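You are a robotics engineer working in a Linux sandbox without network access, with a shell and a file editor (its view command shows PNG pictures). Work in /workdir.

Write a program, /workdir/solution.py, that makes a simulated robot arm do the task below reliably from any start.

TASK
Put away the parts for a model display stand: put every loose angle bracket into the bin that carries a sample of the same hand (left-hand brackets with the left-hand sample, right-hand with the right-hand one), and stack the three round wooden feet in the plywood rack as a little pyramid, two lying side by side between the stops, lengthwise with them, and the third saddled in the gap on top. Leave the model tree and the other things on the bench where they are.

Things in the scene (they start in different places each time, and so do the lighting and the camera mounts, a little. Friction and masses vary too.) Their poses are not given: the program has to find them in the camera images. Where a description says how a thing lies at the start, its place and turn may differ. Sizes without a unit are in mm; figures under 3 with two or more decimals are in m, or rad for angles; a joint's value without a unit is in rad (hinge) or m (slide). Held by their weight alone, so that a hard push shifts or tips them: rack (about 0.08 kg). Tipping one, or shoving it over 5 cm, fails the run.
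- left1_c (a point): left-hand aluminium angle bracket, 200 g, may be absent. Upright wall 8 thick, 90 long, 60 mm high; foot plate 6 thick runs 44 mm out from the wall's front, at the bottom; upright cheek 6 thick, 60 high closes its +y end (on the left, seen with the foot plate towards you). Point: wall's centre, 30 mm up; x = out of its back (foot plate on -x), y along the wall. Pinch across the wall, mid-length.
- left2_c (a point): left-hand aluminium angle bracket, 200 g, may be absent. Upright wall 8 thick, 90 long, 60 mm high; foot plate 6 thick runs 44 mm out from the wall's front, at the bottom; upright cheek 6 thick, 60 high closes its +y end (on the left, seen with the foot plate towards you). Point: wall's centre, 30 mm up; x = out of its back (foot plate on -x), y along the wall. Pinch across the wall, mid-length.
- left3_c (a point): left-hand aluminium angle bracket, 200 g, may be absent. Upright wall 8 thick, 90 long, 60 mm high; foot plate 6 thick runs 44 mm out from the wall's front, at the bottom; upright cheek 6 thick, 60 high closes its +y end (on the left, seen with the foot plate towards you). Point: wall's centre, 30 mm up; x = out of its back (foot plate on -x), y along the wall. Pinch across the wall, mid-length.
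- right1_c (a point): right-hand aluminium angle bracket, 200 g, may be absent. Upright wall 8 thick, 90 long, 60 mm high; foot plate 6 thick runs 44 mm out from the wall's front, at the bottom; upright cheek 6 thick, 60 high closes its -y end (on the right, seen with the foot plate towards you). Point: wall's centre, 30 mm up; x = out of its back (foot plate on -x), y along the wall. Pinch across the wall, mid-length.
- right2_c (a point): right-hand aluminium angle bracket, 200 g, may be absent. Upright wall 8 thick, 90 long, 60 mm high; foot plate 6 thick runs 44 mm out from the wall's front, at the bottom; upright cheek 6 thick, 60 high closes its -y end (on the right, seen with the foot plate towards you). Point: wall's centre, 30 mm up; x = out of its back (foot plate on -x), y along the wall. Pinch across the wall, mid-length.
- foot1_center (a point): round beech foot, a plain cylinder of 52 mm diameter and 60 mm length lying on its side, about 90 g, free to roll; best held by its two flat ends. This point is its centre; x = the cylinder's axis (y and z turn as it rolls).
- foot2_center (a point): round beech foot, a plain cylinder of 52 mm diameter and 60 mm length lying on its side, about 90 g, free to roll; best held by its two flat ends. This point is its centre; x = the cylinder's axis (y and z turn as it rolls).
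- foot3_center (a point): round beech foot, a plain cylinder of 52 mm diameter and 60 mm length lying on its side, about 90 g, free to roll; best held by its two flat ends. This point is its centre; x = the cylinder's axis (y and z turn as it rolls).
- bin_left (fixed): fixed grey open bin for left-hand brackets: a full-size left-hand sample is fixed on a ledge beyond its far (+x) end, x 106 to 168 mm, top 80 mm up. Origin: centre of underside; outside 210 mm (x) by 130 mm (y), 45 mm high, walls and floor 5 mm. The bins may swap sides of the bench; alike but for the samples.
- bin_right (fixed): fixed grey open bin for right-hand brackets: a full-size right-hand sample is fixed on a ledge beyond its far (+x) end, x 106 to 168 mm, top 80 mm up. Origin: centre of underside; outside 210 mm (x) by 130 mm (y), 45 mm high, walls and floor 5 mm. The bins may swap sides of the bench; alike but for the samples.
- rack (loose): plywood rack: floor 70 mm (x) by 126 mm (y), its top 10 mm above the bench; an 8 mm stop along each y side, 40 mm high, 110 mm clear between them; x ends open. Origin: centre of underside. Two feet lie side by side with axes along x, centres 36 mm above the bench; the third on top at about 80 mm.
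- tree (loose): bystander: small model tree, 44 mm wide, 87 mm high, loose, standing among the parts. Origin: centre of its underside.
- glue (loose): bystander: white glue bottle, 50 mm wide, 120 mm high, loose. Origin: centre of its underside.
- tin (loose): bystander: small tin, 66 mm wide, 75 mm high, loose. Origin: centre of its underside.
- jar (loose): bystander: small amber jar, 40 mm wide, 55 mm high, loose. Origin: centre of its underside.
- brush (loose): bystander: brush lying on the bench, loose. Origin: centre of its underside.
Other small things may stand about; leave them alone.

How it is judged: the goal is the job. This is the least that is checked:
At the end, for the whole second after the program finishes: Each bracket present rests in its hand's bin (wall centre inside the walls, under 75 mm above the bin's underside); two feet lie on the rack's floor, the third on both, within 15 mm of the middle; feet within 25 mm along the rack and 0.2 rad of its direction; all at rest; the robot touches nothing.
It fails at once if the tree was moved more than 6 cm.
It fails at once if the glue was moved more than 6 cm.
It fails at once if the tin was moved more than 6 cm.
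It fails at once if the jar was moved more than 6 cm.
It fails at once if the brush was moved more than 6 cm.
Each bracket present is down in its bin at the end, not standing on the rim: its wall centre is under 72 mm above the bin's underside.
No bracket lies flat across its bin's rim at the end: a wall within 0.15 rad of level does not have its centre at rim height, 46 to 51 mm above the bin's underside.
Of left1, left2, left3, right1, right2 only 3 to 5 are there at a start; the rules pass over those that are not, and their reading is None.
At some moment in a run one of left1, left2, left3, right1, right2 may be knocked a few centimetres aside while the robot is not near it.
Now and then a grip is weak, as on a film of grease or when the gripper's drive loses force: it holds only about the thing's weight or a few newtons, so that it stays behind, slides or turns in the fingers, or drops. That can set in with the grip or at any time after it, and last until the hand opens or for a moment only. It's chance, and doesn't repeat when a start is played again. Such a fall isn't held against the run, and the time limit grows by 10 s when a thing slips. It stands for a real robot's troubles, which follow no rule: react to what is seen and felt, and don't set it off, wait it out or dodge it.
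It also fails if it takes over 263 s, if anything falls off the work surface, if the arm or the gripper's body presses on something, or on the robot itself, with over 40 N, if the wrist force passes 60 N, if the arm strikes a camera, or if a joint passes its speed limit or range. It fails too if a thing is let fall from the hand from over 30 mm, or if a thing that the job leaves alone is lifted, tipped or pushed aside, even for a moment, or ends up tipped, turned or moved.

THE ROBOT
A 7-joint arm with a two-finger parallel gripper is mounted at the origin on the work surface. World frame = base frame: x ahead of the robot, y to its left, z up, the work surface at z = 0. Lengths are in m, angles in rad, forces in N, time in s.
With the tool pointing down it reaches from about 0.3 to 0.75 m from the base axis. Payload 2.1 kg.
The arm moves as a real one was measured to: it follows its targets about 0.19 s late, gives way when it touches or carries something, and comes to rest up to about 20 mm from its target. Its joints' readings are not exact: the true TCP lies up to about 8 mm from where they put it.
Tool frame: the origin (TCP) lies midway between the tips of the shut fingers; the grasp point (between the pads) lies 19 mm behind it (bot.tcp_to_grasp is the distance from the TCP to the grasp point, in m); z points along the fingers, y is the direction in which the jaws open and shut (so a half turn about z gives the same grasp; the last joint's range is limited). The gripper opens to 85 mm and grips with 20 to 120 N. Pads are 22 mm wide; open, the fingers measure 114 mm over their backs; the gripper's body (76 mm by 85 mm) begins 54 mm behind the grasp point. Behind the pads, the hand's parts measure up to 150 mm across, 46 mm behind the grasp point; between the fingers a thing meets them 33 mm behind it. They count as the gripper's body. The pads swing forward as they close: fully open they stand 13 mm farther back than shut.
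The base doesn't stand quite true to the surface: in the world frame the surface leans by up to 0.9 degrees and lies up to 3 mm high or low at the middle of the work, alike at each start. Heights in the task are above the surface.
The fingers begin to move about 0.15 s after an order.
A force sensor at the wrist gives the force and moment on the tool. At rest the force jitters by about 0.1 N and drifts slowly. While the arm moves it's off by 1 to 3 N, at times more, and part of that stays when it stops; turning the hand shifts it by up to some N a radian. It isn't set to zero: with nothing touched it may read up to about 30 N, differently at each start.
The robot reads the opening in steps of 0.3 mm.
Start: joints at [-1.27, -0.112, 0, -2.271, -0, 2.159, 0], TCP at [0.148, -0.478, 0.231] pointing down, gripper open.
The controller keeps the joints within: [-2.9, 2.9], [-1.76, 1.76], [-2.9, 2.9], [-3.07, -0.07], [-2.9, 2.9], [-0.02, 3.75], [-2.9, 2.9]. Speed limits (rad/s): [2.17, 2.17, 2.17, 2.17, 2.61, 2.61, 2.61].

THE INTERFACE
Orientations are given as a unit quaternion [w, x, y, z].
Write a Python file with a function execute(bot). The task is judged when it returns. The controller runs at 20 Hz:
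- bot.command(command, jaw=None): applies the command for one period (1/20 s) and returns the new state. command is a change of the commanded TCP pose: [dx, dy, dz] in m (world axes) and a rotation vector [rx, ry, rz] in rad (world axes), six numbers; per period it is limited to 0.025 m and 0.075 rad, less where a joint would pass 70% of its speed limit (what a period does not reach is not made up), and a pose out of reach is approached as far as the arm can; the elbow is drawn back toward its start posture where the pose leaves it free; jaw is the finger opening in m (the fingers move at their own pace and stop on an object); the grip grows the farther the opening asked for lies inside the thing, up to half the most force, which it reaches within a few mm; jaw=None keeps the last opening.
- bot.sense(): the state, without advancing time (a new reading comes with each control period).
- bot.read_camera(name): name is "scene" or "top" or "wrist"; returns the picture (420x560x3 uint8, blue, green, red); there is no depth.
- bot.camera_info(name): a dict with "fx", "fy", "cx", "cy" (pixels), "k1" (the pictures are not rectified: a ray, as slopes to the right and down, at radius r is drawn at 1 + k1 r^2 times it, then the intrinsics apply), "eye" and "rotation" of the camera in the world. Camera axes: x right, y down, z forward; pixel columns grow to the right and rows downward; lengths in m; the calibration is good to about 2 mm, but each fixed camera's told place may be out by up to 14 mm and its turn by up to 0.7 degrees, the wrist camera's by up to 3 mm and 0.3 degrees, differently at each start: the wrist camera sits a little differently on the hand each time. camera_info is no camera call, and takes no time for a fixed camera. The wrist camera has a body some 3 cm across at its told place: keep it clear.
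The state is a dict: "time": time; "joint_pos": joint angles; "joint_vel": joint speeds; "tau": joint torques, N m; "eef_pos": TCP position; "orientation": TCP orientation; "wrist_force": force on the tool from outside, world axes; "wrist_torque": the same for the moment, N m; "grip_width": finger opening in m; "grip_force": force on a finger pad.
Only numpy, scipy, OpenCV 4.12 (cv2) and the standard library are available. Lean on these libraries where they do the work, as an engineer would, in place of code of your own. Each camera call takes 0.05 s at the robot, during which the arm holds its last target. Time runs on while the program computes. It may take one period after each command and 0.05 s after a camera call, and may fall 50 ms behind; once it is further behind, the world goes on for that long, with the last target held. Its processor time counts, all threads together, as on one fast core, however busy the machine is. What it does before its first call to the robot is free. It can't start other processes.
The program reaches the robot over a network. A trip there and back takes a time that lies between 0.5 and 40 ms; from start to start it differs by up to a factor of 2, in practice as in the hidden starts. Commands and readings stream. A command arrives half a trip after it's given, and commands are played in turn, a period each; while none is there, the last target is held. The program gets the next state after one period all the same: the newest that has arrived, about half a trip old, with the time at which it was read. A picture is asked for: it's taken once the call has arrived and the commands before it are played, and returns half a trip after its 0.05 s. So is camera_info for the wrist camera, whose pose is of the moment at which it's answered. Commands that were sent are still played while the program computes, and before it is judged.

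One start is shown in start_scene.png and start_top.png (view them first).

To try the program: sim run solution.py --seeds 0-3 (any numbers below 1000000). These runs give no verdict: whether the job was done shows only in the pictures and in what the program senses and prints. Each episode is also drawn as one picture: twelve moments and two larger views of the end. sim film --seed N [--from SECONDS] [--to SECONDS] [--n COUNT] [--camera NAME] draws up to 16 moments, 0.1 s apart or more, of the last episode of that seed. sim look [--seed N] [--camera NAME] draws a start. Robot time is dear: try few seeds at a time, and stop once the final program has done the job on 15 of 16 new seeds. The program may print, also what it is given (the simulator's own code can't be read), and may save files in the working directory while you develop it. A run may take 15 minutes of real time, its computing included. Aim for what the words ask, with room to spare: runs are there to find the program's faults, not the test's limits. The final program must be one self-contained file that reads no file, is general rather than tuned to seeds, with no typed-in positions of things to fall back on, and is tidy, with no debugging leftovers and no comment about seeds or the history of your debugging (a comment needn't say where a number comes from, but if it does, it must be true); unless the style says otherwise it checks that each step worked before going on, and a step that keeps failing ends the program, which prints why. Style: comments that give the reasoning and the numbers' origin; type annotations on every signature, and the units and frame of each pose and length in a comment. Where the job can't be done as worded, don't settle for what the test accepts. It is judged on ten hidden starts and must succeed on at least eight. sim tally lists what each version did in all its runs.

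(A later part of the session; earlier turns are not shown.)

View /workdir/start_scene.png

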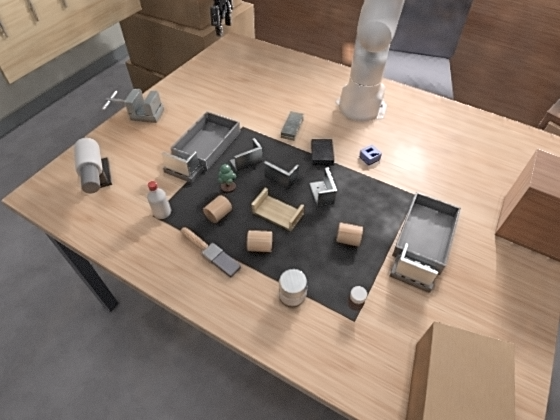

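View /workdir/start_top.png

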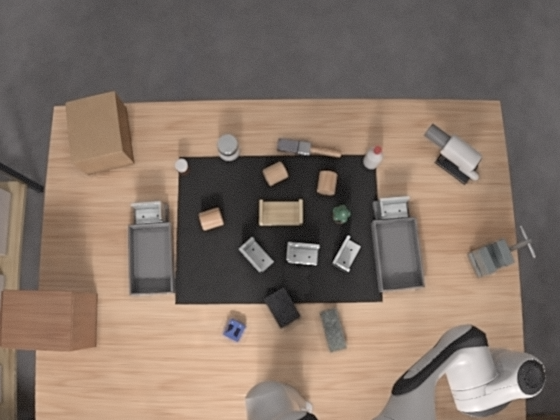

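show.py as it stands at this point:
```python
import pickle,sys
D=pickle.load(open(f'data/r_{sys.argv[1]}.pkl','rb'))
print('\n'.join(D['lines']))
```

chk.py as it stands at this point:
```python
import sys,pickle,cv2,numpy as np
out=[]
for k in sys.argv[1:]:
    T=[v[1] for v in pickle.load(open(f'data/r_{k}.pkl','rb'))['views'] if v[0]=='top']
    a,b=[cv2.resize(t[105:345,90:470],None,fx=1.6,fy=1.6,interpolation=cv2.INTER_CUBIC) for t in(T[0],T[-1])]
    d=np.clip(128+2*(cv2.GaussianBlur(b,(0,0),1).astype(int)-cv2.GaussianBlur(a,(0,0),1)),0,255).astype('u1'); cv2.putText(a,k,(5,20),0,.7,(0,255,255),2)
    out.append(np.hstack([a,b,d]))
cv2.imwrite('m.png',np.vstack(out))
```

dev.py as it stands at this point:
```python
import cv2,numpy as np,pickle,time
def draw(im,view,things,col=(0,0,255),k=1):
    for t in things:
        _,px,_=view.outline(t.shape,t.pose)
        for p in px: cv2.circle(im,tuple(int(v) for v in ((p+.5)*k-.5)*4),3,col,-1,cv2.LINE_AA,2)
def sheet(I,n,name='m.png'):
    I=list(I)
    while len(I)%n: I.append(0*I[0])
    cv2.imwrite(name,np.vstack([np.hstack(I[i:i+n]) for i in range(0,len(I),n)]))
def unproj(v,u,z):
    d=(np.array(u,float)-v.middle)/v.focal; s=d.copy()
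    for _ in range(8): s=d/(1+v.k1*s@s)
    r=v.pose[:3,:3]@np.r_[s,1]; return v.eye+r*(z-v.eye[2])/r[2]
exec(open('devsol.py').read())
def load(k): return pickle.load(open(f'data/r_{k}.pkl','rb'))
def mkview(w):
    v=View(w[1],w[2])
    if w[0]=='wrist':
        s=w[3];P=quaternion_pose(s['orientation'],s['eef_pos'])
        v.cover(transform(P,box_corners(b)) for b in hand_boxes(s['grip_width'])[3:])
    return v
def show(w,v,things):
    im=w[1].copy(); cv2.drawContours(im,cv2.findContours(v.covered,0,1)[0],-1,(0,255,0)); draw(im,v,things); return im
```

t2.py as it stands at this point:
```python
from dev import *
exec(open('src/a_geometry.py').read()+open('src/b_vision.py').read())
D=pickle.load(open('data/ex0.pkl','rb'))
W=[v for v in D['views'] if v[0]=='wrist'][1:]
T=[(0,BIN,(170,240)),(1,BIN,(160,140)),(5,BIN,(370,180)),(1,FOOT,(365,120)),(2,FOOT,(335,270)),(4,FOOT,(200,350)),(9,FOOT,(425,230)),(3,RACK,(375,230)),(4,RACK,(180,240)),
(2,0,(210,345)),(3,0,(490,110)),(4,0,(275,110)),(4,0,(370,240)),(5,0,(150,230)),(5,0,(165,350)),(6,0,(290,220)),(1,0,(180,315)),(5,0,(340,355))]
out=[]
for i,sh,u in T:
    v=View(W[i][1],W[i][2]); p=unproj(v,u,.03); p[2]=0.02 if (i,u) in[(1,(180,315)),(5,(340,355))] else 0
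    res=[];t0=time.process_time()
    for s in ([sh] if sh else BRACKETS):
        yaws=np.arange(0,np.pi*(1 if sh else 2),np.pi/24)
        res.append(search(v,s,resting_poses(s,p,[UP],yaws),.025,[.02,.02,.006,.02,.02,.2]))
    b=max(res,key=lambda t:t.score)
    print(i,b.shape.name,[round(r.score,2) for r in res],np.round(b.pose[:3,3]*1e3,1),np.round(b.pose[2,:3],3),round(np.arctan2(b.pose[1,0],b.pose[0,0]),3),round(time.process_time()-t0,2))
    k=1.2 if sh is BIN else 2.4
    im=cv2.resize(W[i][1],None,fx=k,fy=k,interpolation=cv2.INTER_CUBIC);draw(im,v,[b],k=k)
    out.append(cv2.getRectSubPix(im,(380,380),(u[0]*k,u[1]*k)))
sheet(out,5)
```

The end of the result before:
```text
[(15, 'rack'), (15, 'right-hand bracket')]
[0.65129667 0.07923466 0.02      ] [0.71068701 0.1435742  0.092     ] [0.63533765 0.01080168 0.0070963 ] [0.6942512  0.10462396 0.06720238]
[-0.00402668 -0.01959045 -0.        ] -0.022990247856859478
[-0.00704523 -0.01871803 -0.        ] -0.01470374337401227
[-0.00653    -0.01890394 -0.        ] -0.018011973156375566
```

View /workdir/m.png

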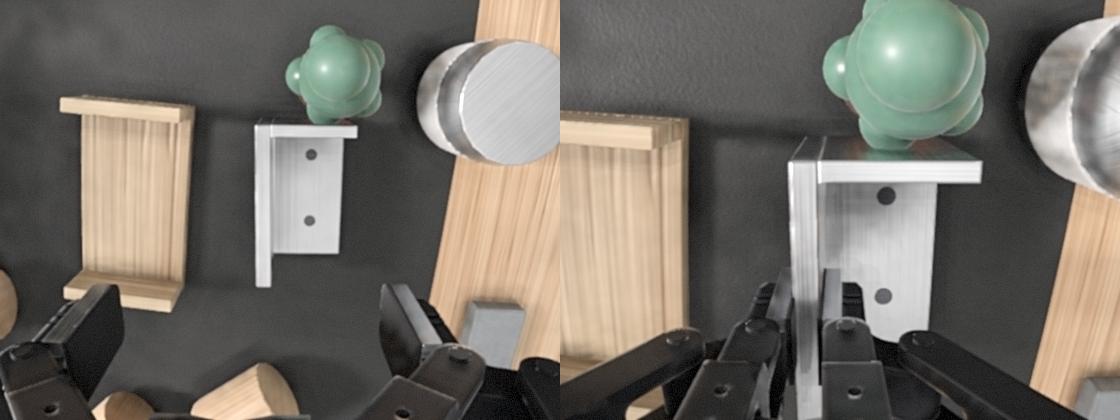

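```bash
cd /workdir && (cat devsol.py; echo 'DROPS={False:{1:.11,3:.1},True:{3:.05}}'; cat inj_drop.py) > x.py; sim run x.py --seeds 2; python show.py e0139 | grep -v -e refresh -e withdrawal -e twin -e closed
```

```text
seed 2: ran (154.14 s, 14.53 s of it while the program computed)
  peaks (forces smoothed over 0.04 s; joint_speed as a share of its limit): {'wrist_N': 8.54, 'joint_speed': 0.52}
  printed:
    25 s: the left-hand bracket slipped from the fingers
    59 s: the left-hand bracket slipped from the fingers
    done: 3 left-hand and 0 right-hand brackets are in their bins, and the feet are stacked
    saved e0139
seed 2 drawn, picture: /workdir/pics/film_26_2.png
1 run
2.3 v1 bin [0.447 -0.400 0.023] 0.625 0.619 0.735
4.8 v2 identify [0.481 -0.255 0.000] left-hand bracket [0.487 -0.255 0.034] [0.883 0.691]
4.8 v2 identify [0.433 -0.129 0.002] left-hand bracket [0.442 -0.130 0.037] [0.902 0.674]
4.8 v2 identify [0.547 -0.061 0.005] rack [0.554 -0.063 0.022] [0.819]
6.6 v3 identify [0.660 -0.164 0.001] foot [0.668 -0.162 0.029] [0.938]
6.6 v3 identify [0.696 0.026 0.004] foot [0.703 0.026 0.027] [0.903]
8.2 v4 identify [0.554 0.072 0.003] foot [0.563 0.076 0.032] [0.985]
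8.2 v4 identify [0.644 0.199 0.005] left-hand bracket [0.651 0.201 0.036] [0.939 0.540]
10.2 v5 bin [0.373 0.356 0.030] 0.651 0.682 0.532
10.2 v5 align [1.0 -0.0 0.0 0.0 1.0 0.0] [-6.0 -8.0 8.0 -0.0 1.0 3.0 1.0 -0.0 -1.0 2.0 0.0 -2.0 2.0 1.0 -2.0 -2.0 -1.0 -1.0]
12.8 v6 aim_at left-hand bracket 0.924 [0.649 0.206 0.035] [-2.3 5.2 -0.7]
15.4 v6 at grasp [1.8 0.9 -0.1 2.1 -0.0 -1.0] 0.008 0.030 [-0.002 -0.006 0.000] 0.737 0.050
16.8 v7 in hand 0.675 [-0.255 0.397 0.810] [0.004 0.005 -0.001] 60.255
16.8 v7 carry [0.119 0.128 0.138 0.119 0.119 0.119 0.119 0.119] [0.329 0.370 0.043] -1.669 [0.013 0.006 0.000]
19.5 v7 DROP [0.390 0.279 0.114]
25.3 v9 find_again left-hand bracket [0.348 0.365 0.055] 0.683 0.003 [0.001 -1.000 0.003] [0.346 0.339 0.117]
## 25 s: the left-hand bracket slipped from the fingers
30.5 v10 aim_at left-hand bracket 0.654 [0.344 0.367 0.058] [-4.2 1.7 2.9]
32.6 v10 at grasp [-0.2 -0.1 0.6 2.1 -2.0 -0.2] 0.008 0.030 [0.004 -0.002 0.000] 0.845 0.033
34.0 v11 in hand 0.594 [-0.2 -0.3 1.3] [0.003 0.005 0.004] 59.793
34.0 v11 carry [0.149 0.149 0.149 0.149 0.149 0.149 0.149 0.149] [0.320 0.329 0.073] 1.482 [-0.005 -0.005 0.000]
36.3 v12 in hand 0.672 [0.266 0.076 0.295] [0.001 -0.006 -0.003] 59.675
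40.1 v12 lowered [0.6 0.7 -1.5] True 60.359
42.6 v13 released 0.661 [2.7 -0.5 0.5] [-0.065 -0.000 0.050]
45.3 v14 aim_at left-hand bracket 0.834 [0.441 -0.125 0.034] [-0.7 5.0 -2.3]
48.1 v14 at grasp [0.8 -0.6 0.0 -2.2 1.4 0.7] 0.008 0.030 [-0.000 -0.001 0.000] 0.167 0.035
49.5 v15 in hand 0.688 [-0.8 0.2 -1.5] [-0.008 0.004 0.003] 59.567
49.5 v15 carry [0.116 0.116 0.116 0.116 0.116 0.116 0.116 0.152] [0.384 0.362 0.041] 1.480 [0.003 0.008 0.000]
52.5 v15 DROP [0.380 0.263 0.130]
59.3 v17 find_again left-hand bracket [0.365 0.372 0.054] 0.693 0.003 [0.002 -1.000 0.002] [0.384 0.362 0.152]
## 59 s: the left-hand bracket slipped from the fingers
65.1 v18 aim_at left-hand bracket 0.721 [0.360 0.372 0.057] [-4.5 0.1 2.6]
67.2 v18 at grasp [-0.1 -0.2 0.4 1.6 -1.8 0.0] 0.008 0.030 [0.000 -0.004 0.000] -1.094 0.022
68.6 v19 in hand 0.604 [-1.2 0.6 0.2] [-0.004 -0.011 -0.000] 58.889
68.6 v19 carry [0.182 0.182 0.182 0.182 0.182 0.182 0.182 0.182] [0.384 0.364 0.072] -1.666 [-0.012 -0.002 0.000]
71.2 v20 in hand 0.634 [-0.2 -0.2 -1.2] [-0.000 -0.005 -0.000] 58.930
75.0 v20 lowered [0.9 0.7 1.3] True 59.664
77.5 v21 released 0.735 [3.4 -0.5 0.9] [-0.005 0.023 0.051]
80.6 v22 aim_at left-hand bracket 0.788 [0.483 -0.252 0.033] [-4.6 -2.3 0.1]
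83.2 v22 at grasp [1.0 -1.3 0.2 -4.5 2.7 1.4] 0.008 0.030 [-0.003 -0.000 0.000] -2.394 0.050
84.6 v23 in hand 0.709 [0.2 -0.0 3.8] [0.018 0.007 0.000] 60.659
84.6 v23 carry [0.062 0.099 0.062 0.062 0.107 0.139 0.157 0.157] [0.442 0.351 0.046] 1.475 [-0.015 -0.019 0.000]
89.3 v24 in hand 0.648 [-0.6 0.9 -4.6] [-0.004 0.004 0.001] 60.629
93.1 v24 lowered [-0.9 -0.7 2.5] True 61.744
95.8 v25 released 0.757 [2.9 -0.6 0.5] [0.055 -0.000 0.036]
99.8 v27 aim_at foot 0.980 [0.559 0.079 0.030] [1.7 2.5 0.1]
102.5 v27 at grasp [1.7 0.5 -0.5 1.3 0.7 -0.7] 0.060 0.082 [-0.000 -0.000 0.000] 1.338 0.049
103.9 v28 in hand 0.839 [2.7 0.1 2.9] [0.004 0.000 0.003] 64.871
103.9 v28 carry [0.068 0.073 0.073 0.073 0.073 0.073 0.073 0.073] [0.554 -0.031 0.023] 1.542 [0.000 0.000 0.000]
106.2 v29 in hand 0.866 [0.130 0.063 0.167] [0.002 0.000 0.000] 64.812
108.8 v29 lowered [-0.4 -0.2 -1.6] True 66.117
113.2 v30 read_rack 0.746 [0.002 0.024 0.036]
113.2 v30 read_rack 0.431 [-0.009 -0.029 0.036]
118.0 v32 aim_at foot 0.969 [0.665 -0.159 0.028] [-2.5 2.5 -1.1]
120.7 v32 at grasp [2.1 -1.0 -1.0 -2.5 0.4 0.5] 0.060 0.082 [-0.000 -0.000 0.000] 0.272 0.033
122.1 v33 in hand 0.876 [0.1 0.1 2.8] [0.008 0.000 -0.000] 65.510
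122.1 v33 carry [0.059 0.075 0.075 0.092 0.096 0.096 0.096 0.096] [0.552 -0.085 0.024] 1.542 [0.000 0.000 0.000]
124.6 v34 in hand 0.835 [0.246 -0.015 -0.169] [0.000 0.000 0.000] 65.354
127.7 v34 lowered [-0.1 -0.1 -1.8] True 67.568
132.1 v35 read_rack 0.762 [0.002 0.023 0.036]
132.1 v35 read_rack 0.733 [0.003 -0.029 0.035]
136.4 v37 aim_at foot 0.979 [0.700 0.031 0.029] [-2.7 5.4 2.1]
139.2 v37 at grasp [2.0 0.4 -1.7 1.8 1.6 -0.9] 0.060 0.082 [0.000 0.000 0.000] 1.522 0.022
140.6 v38 in hand 0.862 [4.4 0.1 1.9] [0.001 -0.000 -0.002] 65.132
140.6 v38 carry [0.035 0.067 0.096 0.096 0.096 0.096 0.096 0.096] [0.553 -0.063 0.066] 1.535 [0.000 0.000 0.000]
142.3 v38 DROP [0.594 -0.044 0.087]
143.8 v39 in hand 0.788 [3.9 -0.1 27.6] [0.011 -0.001 0.009] 10.254
145.9 v39 lowered [-1.2 -0.3 -4.5] True 63.331
150.0 v40 read_rack 0.626 [-0.001 -0.000 0.079]
150.0 v40 read_rack 0.703 [0.003 0.028 0.036]
150.0 v40 read_rack 0.679 [0.003 -0.029 0.036]
## done: 3 left-hand and 0 right-hand brackets are in their bins, and the feet are stacked
```

```bash
cd /workdir && sim run devsol.py --seeds 100-103; sim tally | tail -4
```

```text
seed 100: ran (173.99 s, 9.3 s of it while the program computed)
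  peaks (forces smoothed over 0.04 s; joint_speed as a share of its limit): {'wrist_N': 5.39, 'joint_speed': 0.56}
  printed:
    150 s: the foot was not held firmly and is set down again
    done: 3 left-hand and 2 right-hand brackets are in their bins, and the feet are stacked
    saved 40314
seed 101: ran (144.35 s, 7.33 s of it while the program computed)
  peaks (forces smoothed over 0.04 s; joint_speed as a share of its limit): {'wrist_N': 6.76, 'joint_speed': 0.57}
  printed:
    86 s: the foot could not be held by its ends where it lay, and was moved
    done: 1 left-hand and 2 right-hand brackets are in their bins, and the feet are stacked
    saved 436f1
seed 102: ran (127.37 s, 7.22 s of it while the program computed)
  peaks (forces smoothed over 0.04 s; joint_speed as a share of its limit): {'wrist_N': 5.54, 'joint_speed': 0.53}
  printed:
    done: 2 left-hand and 1 right-hand brackets are in their bins, and the feet are stacked
    saved 60a11
seed 103: ran (123.53 s, 6.73 s of it while the program computed)
  peaks (forces smoothed over 0.04 s; joint_speed as a share of its limit): {'wrist_N': 6.93, 'joint_speed': 0.51}
  printed:
    done: 1 left-hand and 2 right-hand brackets are in their bins, and the feet are stacked
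    saved 799cb
seed 100 drawn, picture: /workdir/pics/film_30_100.png
seed 101 drawn, picture: /workdir/pics/film_30_101.png
seed 102 drawn, picture: /workdir/pics/film_30_102.png
seed 103 drawn, picture: /workdir/pics/film_30_103.png
4 run
version 16, x.py: 1 runs, on seeds 3; peak wrist force 8 N, highest fall 4 mm, largest shift of a thing to be left alone 7 mm
version 17, x.py: 1 runs, on seeds 2; peak wrist force 8 N, highest fall 34 mm, largest shift of a thing to be left alone 0 mm
version 18, devsol.py: 4 runs, on seeds 100-103; peak wrist force 7 N, highest fall 5 mm, largest shift of a thing to be left alone 0 mm
The program as it stands hasn't run.
```

```bash
cd /workdir && python chk.py 40314 436f1 60a11 799cb; python show.py 436f1 | grep -v -e refresh -e twin -e closed | sed -n '10,200p'; python show.py 40314 | grep -v -e refresh -e twin -e closed | tail -22
```

View /workdir/m.png

```text
14.4 v6 bin [0.532 0.425 0.031] 0.678 0.526 0.653
14.4 v6 align [1.0 0.0 0.0 -0.0 1.0 0.0] [8.0 -1.0 -0.0 -3.0 1.0 3.0 1.0 -2.0 2.0 1.0 -2.0 -0.0 -1.0 2.0 -2.0 -3.0 0.0 2.0]
17.2 v7 aim_at left-hand bracket 0.797 [0.468 0.095 0.036] [-0.1 6.6 -2.7]
19.8 v7 at grasp [-0.2 -0.9 0.2 -4.0 -3.3 0.5] 0.008 0.030 [-0.000 -0.000 0.000] 0.724 0.033
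20.2 v7 withdrawal [0.000 0.000 0.000]
21.1 v8 in hand 0.641 [0.4 0.6 -1.7] [-0.003 0.005 -0.004] 60.235
21.1 v8 carry [0.110 0.110 0.113 0.114 0.114 0.114 0.110 0.110] [0.517 -0.413 0.034] 1.590 [-0.015 0.013 0.000]
25.4 v9 in hand 0.643 [0.4 0.1 2.2] [0.000 0.002 -0.000] 65.368
28.3 v9 lowered [0.0 0.1 5.3] True 66.440
30.9 v10 released 0.808 [-0.5 -1.9 1.5] [-0.063 -0.002 0.037]
34.1 v11 aim_at right-hand bracket 0.915 [0.438 -0.062 0.035] [-3.7 3.3 0.1]
36.6 v11 at grasp [0.0 -0.1 0.8 -1.1 -3.5 0.3] 0.008 0.030 [-0.003 -0.002 0.000] -0.165 0.050
37.0 v11 withdrawal [0.000 0.000 0.000]
37.9 v12 in hand 0.744 [-1.4 0.3 1.3] [0.003 0.003 -0.002] 59.789
37.9 v12 carry [0.119 0.119 0.119 0.119 0.119 0.119 0.119 0.119] [0.494 0.420 0.044] 1.539 [-0.003 -0.003 0.000]
42.1 v13 in hand 0.657 [0.101 -0.153 0.102] [-0.001 -0.004 -0.008] 59.763
45.4 v13 lowered [-0.236 -0.134 -0.713] True 60.556
48.1 v14 released 0.748 [2.2 -0.1 -0.3] [-0.058 -0.000 0.035]
50.6 v15 aim_at right-hand bracket 0.747 [0.704 0.033 0.035] [-3.0 2.0 -1.3]
53.4 v15 at grasp [2.1 0.1 -0.2 0.1 0.8 -0.1] 0.008 0.030 [-0.004 -0.003 0.000] 0.466 0.050
53.8 v15 withdrawal [0.000 0.000 0.000]
54.8 v16 in hand 0.593 [-0.1 1.0 3.0] [-0.004 -0.000 -0.002] 61.685
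54.8 v16 carry [0.099 0.101 0.126 0.146 0.146 0.146 0.130 0.142] [0.559 0.423 0.047] -1.596 [-0.000 -0.004 0.000]
58.5 v17 in hand 0.620 [0.4 -0.3 -1.1] [-0.006 0.001 0.001] 61.686
62.0 v17 lowered [-1.1 -0.9 0.5] True 62.695
64.7 v18 released 0.908 [2.3 -0.2 0.6] [0.010 -0.000 0.036]
71.4 v20 aim_at foot 0.879 [0.649 0.222 0.032] [2.5 5.1 -0.1]
73.9 v20 at grasp [1.4 -0.0 -0.8 0.2 -1.6 -0.1] 0.052 0.074 [0.001 -0.001 0.000] 0.450 0.020
74.3 v20 withdrawal [0.000 0.000 0.000]
75.3 v21 in hand 0.808 [-1.0 0.4 0.7] [-0.001 0.005 -0.005] 21.406
75.3 v21 carry [0.123 0.123 0.123 0.123 0.123 0.091 0.052 0.035] [0.707 0.031 0.015] 0.450 [-0.000 0.000 0.000]
81.0 v21 lowered [1.0 0.6 -5.3] True 58.689
85.8 v23 find_again foot [0.709 0.023 0.030] 0.884 0.000 [0.000 -0.000 1.000] [0.707 0.031 0.015]
## 86 s: the foot could not be held by its ends where it lay, and was moved
90.2 v25 aim_at foot 0.987 [0.708 0.026 0.030] [1.0 -1.7 0.2]
93.1 v25 at grasp [1.7 0.0 -1.6 -0.1 2.7 -1.4] 0.060 0.082 [0.000 -0.000 0.000] -1.119 0.050
93.5 v25 withdrawal [0.000 0.000 0.000]
94.5 v26 in hand 0.890 [-3.2 0.6 1.6] [0.001 0.000 -0.004] 65.070
94.5 v26 carry [0.037 0.045 0.053 0.061 0.069 0.074 0.074 0.074] [0.581 0.041 0.025] -1.577 [0.000 0.000 0.000]
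96.7 v27 in hand 0.873 [0.361 0.100 0.225] [-0.000 0.000 0.003] 64.895
99.4 v27 lowered [0.3 0.2 -2.0] True 65.176
103.8 v28 read_rack 0.729 [0.004 0.026 0.035]
103.8 v28 read_rack 0.396 [-0.009 -0.024 0.036]
108.2 v30 aim_at foot 0.983 [0.664 -0.094 0.030] [-0.9 3.8 -1.5]
110.9 v30 at grasp [2.0 -0.6 -1.3 -1.1 1.2 -0.3] 0.060 0.082 [0.000 -0.000 0.000] -0.829 0.049
111.3 v30 withdrawal [0.000 0.000 0.000]
112.3 v31 in hand 0.861 [-3.2 0.6 2.1] [0.002 0.000 -0.007] 65.097
112.3 v31 carry [0.074 0.075 0.075 0.075 0.075 0.075 0.089 0.095] [0.581 -0.013 0.025] -1.576 [0.000 0.000 0.000]
114.7 v32 in hand 0.885 [0.419 0.114 0.195] [-0.005 0.000 0.002] 64.849
118.0 v32 lowered [0.5 0.4 -2.1] True 65.023
122.4 v33 read_rack 0.804 [0.004 -0.029 0.035]
122.4 v33 read_rack 0.800 [0.004 0.026 0.035]
126.8 v35 aim_at foot 0.979 [0.601 -0.247 0.028] [-4.2 2.5 -1.5]
129.6 v35 at grasp [1.3 -1.3 -1.7 -3.2 3.6 0.3] 0.060 0.082 [-0.000 0.000 0.000] -1.408 0.031
130.0 v35 withdrawal [0.000 0.000 0.000]
131.0 v36 in hand 0.836 [-3.1 0.7 1.1] [0.003 0.000 -0.006] 65.069
131.0 v36 carry [0.035 0.035 0.036 0.085 0.096 0.096 0.096 0.096] [0.581 0.014 0.068] -1.576 [0.000 0.000 0.000]
134.3 v37 in hand 0.845 [-0.056 -0.125 -0.313] [-0.001 0.000 -0.002] 64.863
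136.3 v37 lowered [-0.9 0.8 -2.2] True 65.369
140.4 v38 read_rack 0.656 [0.002 -0.000 0.078]
140.4 v38 read_rack 0.750 [0.003 0.029 0.036]
140.4 v38 read_rack 0.714 [0.003 -0.029 0.036]
## done: 1 left-hand and 2 right-hand brackets are in their bins, and the feet are stacked
126.8 v35 carry [0.062 0.076 0.076 0.076 0.090 0.095 0.097 0.097] [0.601 0.149 0.025] -1.506 [0.000 0.000 0.000]
129.3 v36 in hand 0.858 [0.364 0.223 0.299] [-0.011 0.000 0.007] 64.551
132.5 v36 lowered [0.1 -0.1 -2.9] True 65.413
136.9 v37 read_rack 0.693 [0.004 -0.030 0.036]
136.9 v37 read_rack 0.598 [0.002 0.027 0.036]
141.9 v39 aim_at foot 0.953 [0.654 -0.198 0.029] [-1.9 3.0 -1.7]
144.7 v39 at grasp [1.6 -0.5 -1.6 0.6 2.2 -0.8] 0.060 0.082 [0.000 0.000 0.000] 0.195 0.050
145.1 v39 withdrawal [0.000 0.000 0.000]
146.1 v40 in hand 0.882 [0.2 0.9 1.4] [0.004 0.000 -0.003] 13.994
148.2 v40 lowered [-2.5 1.1 -0.2] False 13.647
## 150 s: the foot was not held firmly and is set down again
155.1 v42 aim_at foot 0.961 [0.654 -0.201 0.029] [-0.5 -3.0 -0.3]
157.9 v42 at grasp [1.7 -0.8 -1.4 -0.9 1.9 -0.8] 0.060 0.082 [0.000 0.000 0.000] 0.195 0.050
158.3 v42 withdrawal [0.000 0.000 0.000]
159.2 v43 in hand 0.828 [-0.1 0.8 1.8] [0.006 0.000 -0.006] 65.269
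159.2 v43 carry [0.035 0.035 0.035 0.035 0.041 0.078 0.097 0.097] [0.603 0.122 0.068] 1.637 [0.000 0.000 0.000]
163.2 v44 in hand 0.739 [0.447 -0.083 0.323] [-0.007 0.000 0.003] 65.043
165.6 v44 lowered [-1.7 -0.0 0.5] True 65.570
169.8 v45 read_rack 0.671 [0.001 0.000 0.079]
169.8 v45 read_rack 0.596 [0.002 0.030 0.036]
169.8 v45 read_rack 0.624 [0.004 -0.030 0.036]
## done: 3 left-hand and 2 right-hand brackets are in their bins, and the feet are stacked
```

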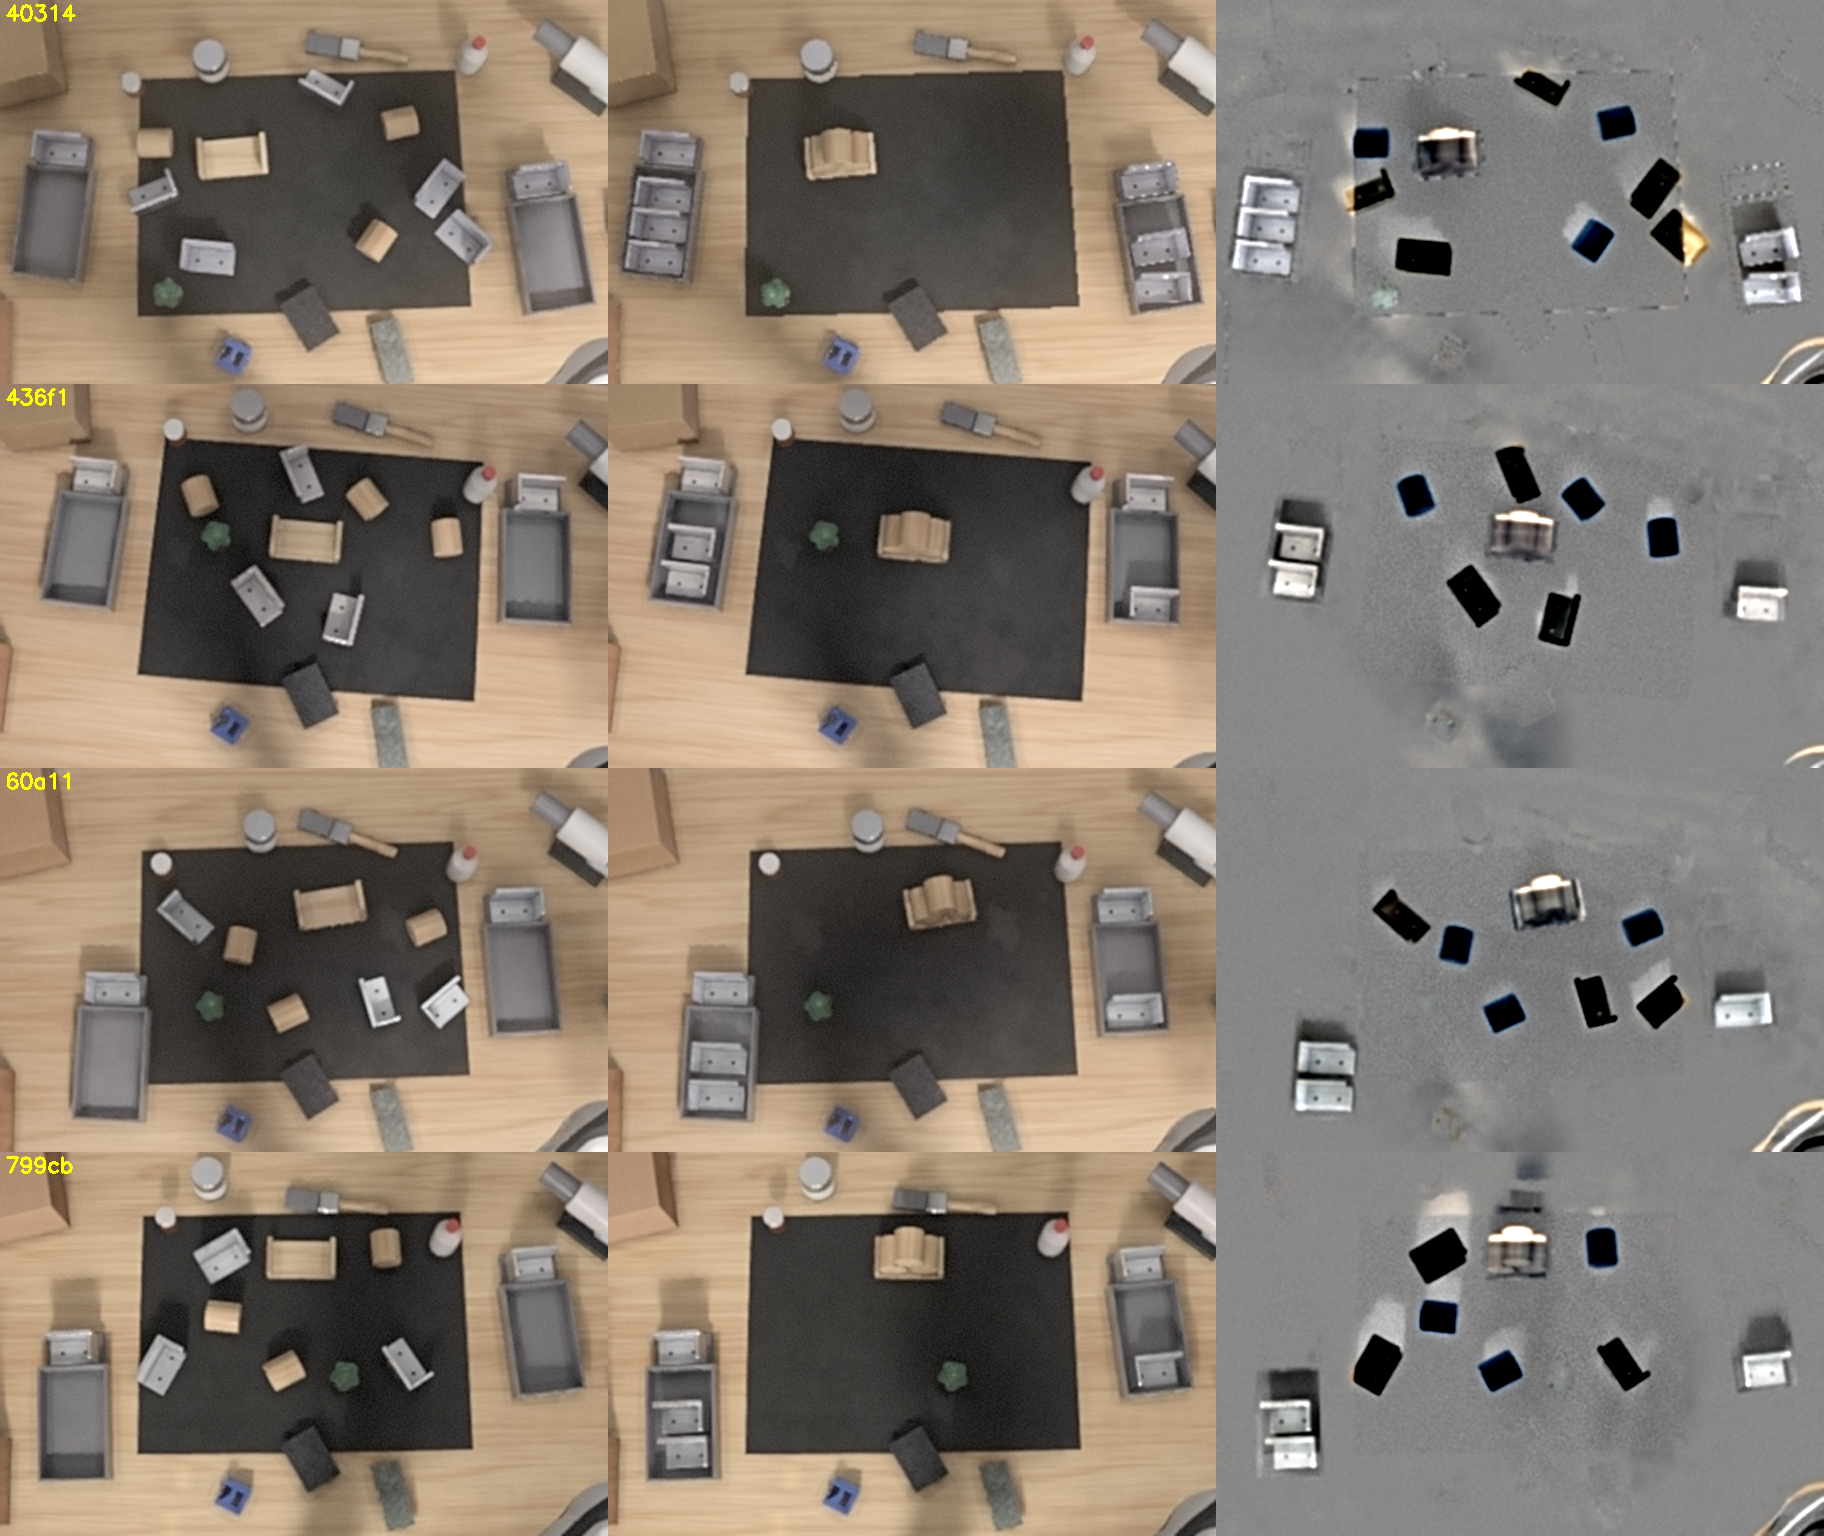

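```bash
cd /workdir && for k in 40314 436f1 60a11 799cb c57f1 e0139 83aa0 fa46d 7c4c0 bbfb3 245e2; do echo $k; python show.py $k > /tmp/$k.log; grep read_rack /tmp/$k.log | awk '{printf "%s:%s ",$2,$4}'; echo; grep -E " bin \[" /tmp/$k.log | awk '{printf "bin %s L%s R%s | ",$7,$8,$9}'; grep released /tmp/$k.log | awk '{printf "%s ",$4}'; echo -n " aim: "; grep "aim_at.*bracket" /tmp/$k.log | awk '{printf "%s ",$6}';echo -n " twin: "; grep "twin" /tmp/$k.log | awk '{printf "%s ",$4}'; echo; done
cat > t2.py <<'EOF'
from dev import *
import sys,re
I=[]
for k in sys.argv[1:]:
    d=load(k); V=d['views']
    n=lambda l:int(l.split()[1][1:])
    rel=[n(l) for l in d['lines'] if 'released' in l]; side=lambda i:np.sign(V[i][2]['eye'][1])
    bins=[n(l) for l in d['lines'] if ' bin [' in l]
    for s in (-1,1):
        r=[i for i in rel if side(i)==s]; b=[i for i in bins if side(i)==s][0]
        I+=[V[b][1],V[r[-1]][1] if r else V[b][1]*0]
    I.append(V[[n(l) for l in d['lines'] if 'read_rack' in l][-1]][1])
sheet([cv2.resize(i,None,fx=.68,fy=.68,interpolation=cv2.INTER_AREA) for i in I],5)
EOF
python t2.py 40314 436f1 60a11 799cb
```

View /workdir/m.png

```text
40314
v32:0.690 v32:0.338 v37:0.693 v37:0.598 v45:0.671 v45:0.596 v45:0.624 
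bin 0.727 L0.568 R0.698 | bin 0.678 L0.717 R0.584 | 0.769 0.814 0.806 0.771 0.829  aim: 0.817 0.786 0.764 0.819 0.779 0.822  twin: 0.604 0.607 0.551 0.628 0.607 0.690 
436f1
v28:0.729 v28:0.396 v33:0.804 v33:0.800 v38:0.656 v38:0.750 v38:0.714 
bin 0.729 L0.725 R0.551 | bin 0.678 L0.526 R0.653 | 0.808 0.748 0.908  aim: 0.797 0.915 0.747  twin: 0.668 0.628 0.612 
60a11
v25:0.652 v25:0.425 v30:0.710 v30:0.598 v35:0.742 v35:0.606 v35:0.670 
bin 0.745 L1.346 R1.496 | bin 0.741 L0.684 R0.554 | 0.737 0.812 0.857  aim: 0.781 0.824 0.824 0.786  twin: 0.570 0.599 0.548 0.529 
799cb
v23:0.720 v23:0.341 v28:0.788 v28:0.761 v33:0.744 v33:0.754 v33:0.762 
bin 0.713 L0.660 R0.467 | bin 0.736 L0.588 R0.694 | 0.721 0.773 0.735  aim: 0.789 0.746 0.798  twin: 0.509 0.463 0.450 
c57f1
v32:0.736 v32:0.329 v37:0.811 v37:0.762 v42:0.702 v42:0.691 v42:0.666 
bin 0.618 L0.663 R0.522 | bin 0.708 L0.514 R0.641 | 0.662 0.824 0.728  aim: 0.901 0.878 0.851 0.848  twin: 0.659 0.618 0.625 0.626 
e0139
v30:0.746 v30:0.431 v35:0.762 v35:0.733 v40:0.626 v40:0.703 v40:0.679 
bin 0.625 L0.619 R0.735 | bin 0.651 L0.682 R0.532 | 0.661 0.735 0.757  aim: 0.924 0.654 0.834 0.721 0.788  twin: 0.627 0.676 0.608 
83aa0
v30:0.691 v30:0.358 v34:0.675 v34:0.371 v41:0.722 v41:0.723 v51:0.673 v51:0.615 v51:0.728 
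bin 0.675 L0.727 R0.542 | bin 0.644 L0.529 R0.657 | 0.716 0.776  aim: 0.812 0.858 0.582 0.823 0.871  twin: 0.517 0.511 0.592 
fa46d
v10:0.809 v10:0.308 v14:0.883 v14:0.771 
bin 0.763 L0.591 R0.722 | bin 0.609 L0.684 R0.492 |  aim:  twin: 
7c4c0
v10:0.588 v10:0.343 v14:0.724 v14:0.680 v18:0.595 v18:0.650 v18:0.644 
bin 0.772 L0.700 R0.544 | bin 0.671 L0.581 R0.710 |  aim:  twin: 
bbfb3
v13:0.706 v17:0.760 v17:0.736 v21:0.755 
bin 0.622 L0.636 R[-0.001 | bin 0.636 L0.674 R[0.013 |  aim:  twin: 
245e2
v11:0.792 v15:0.749 v15:0.794 v19:0.667 
bin 0.695 L0.648 R[-0.001 | bin 0.566 L0.698 R[0.003 |  aim:  twin:
```

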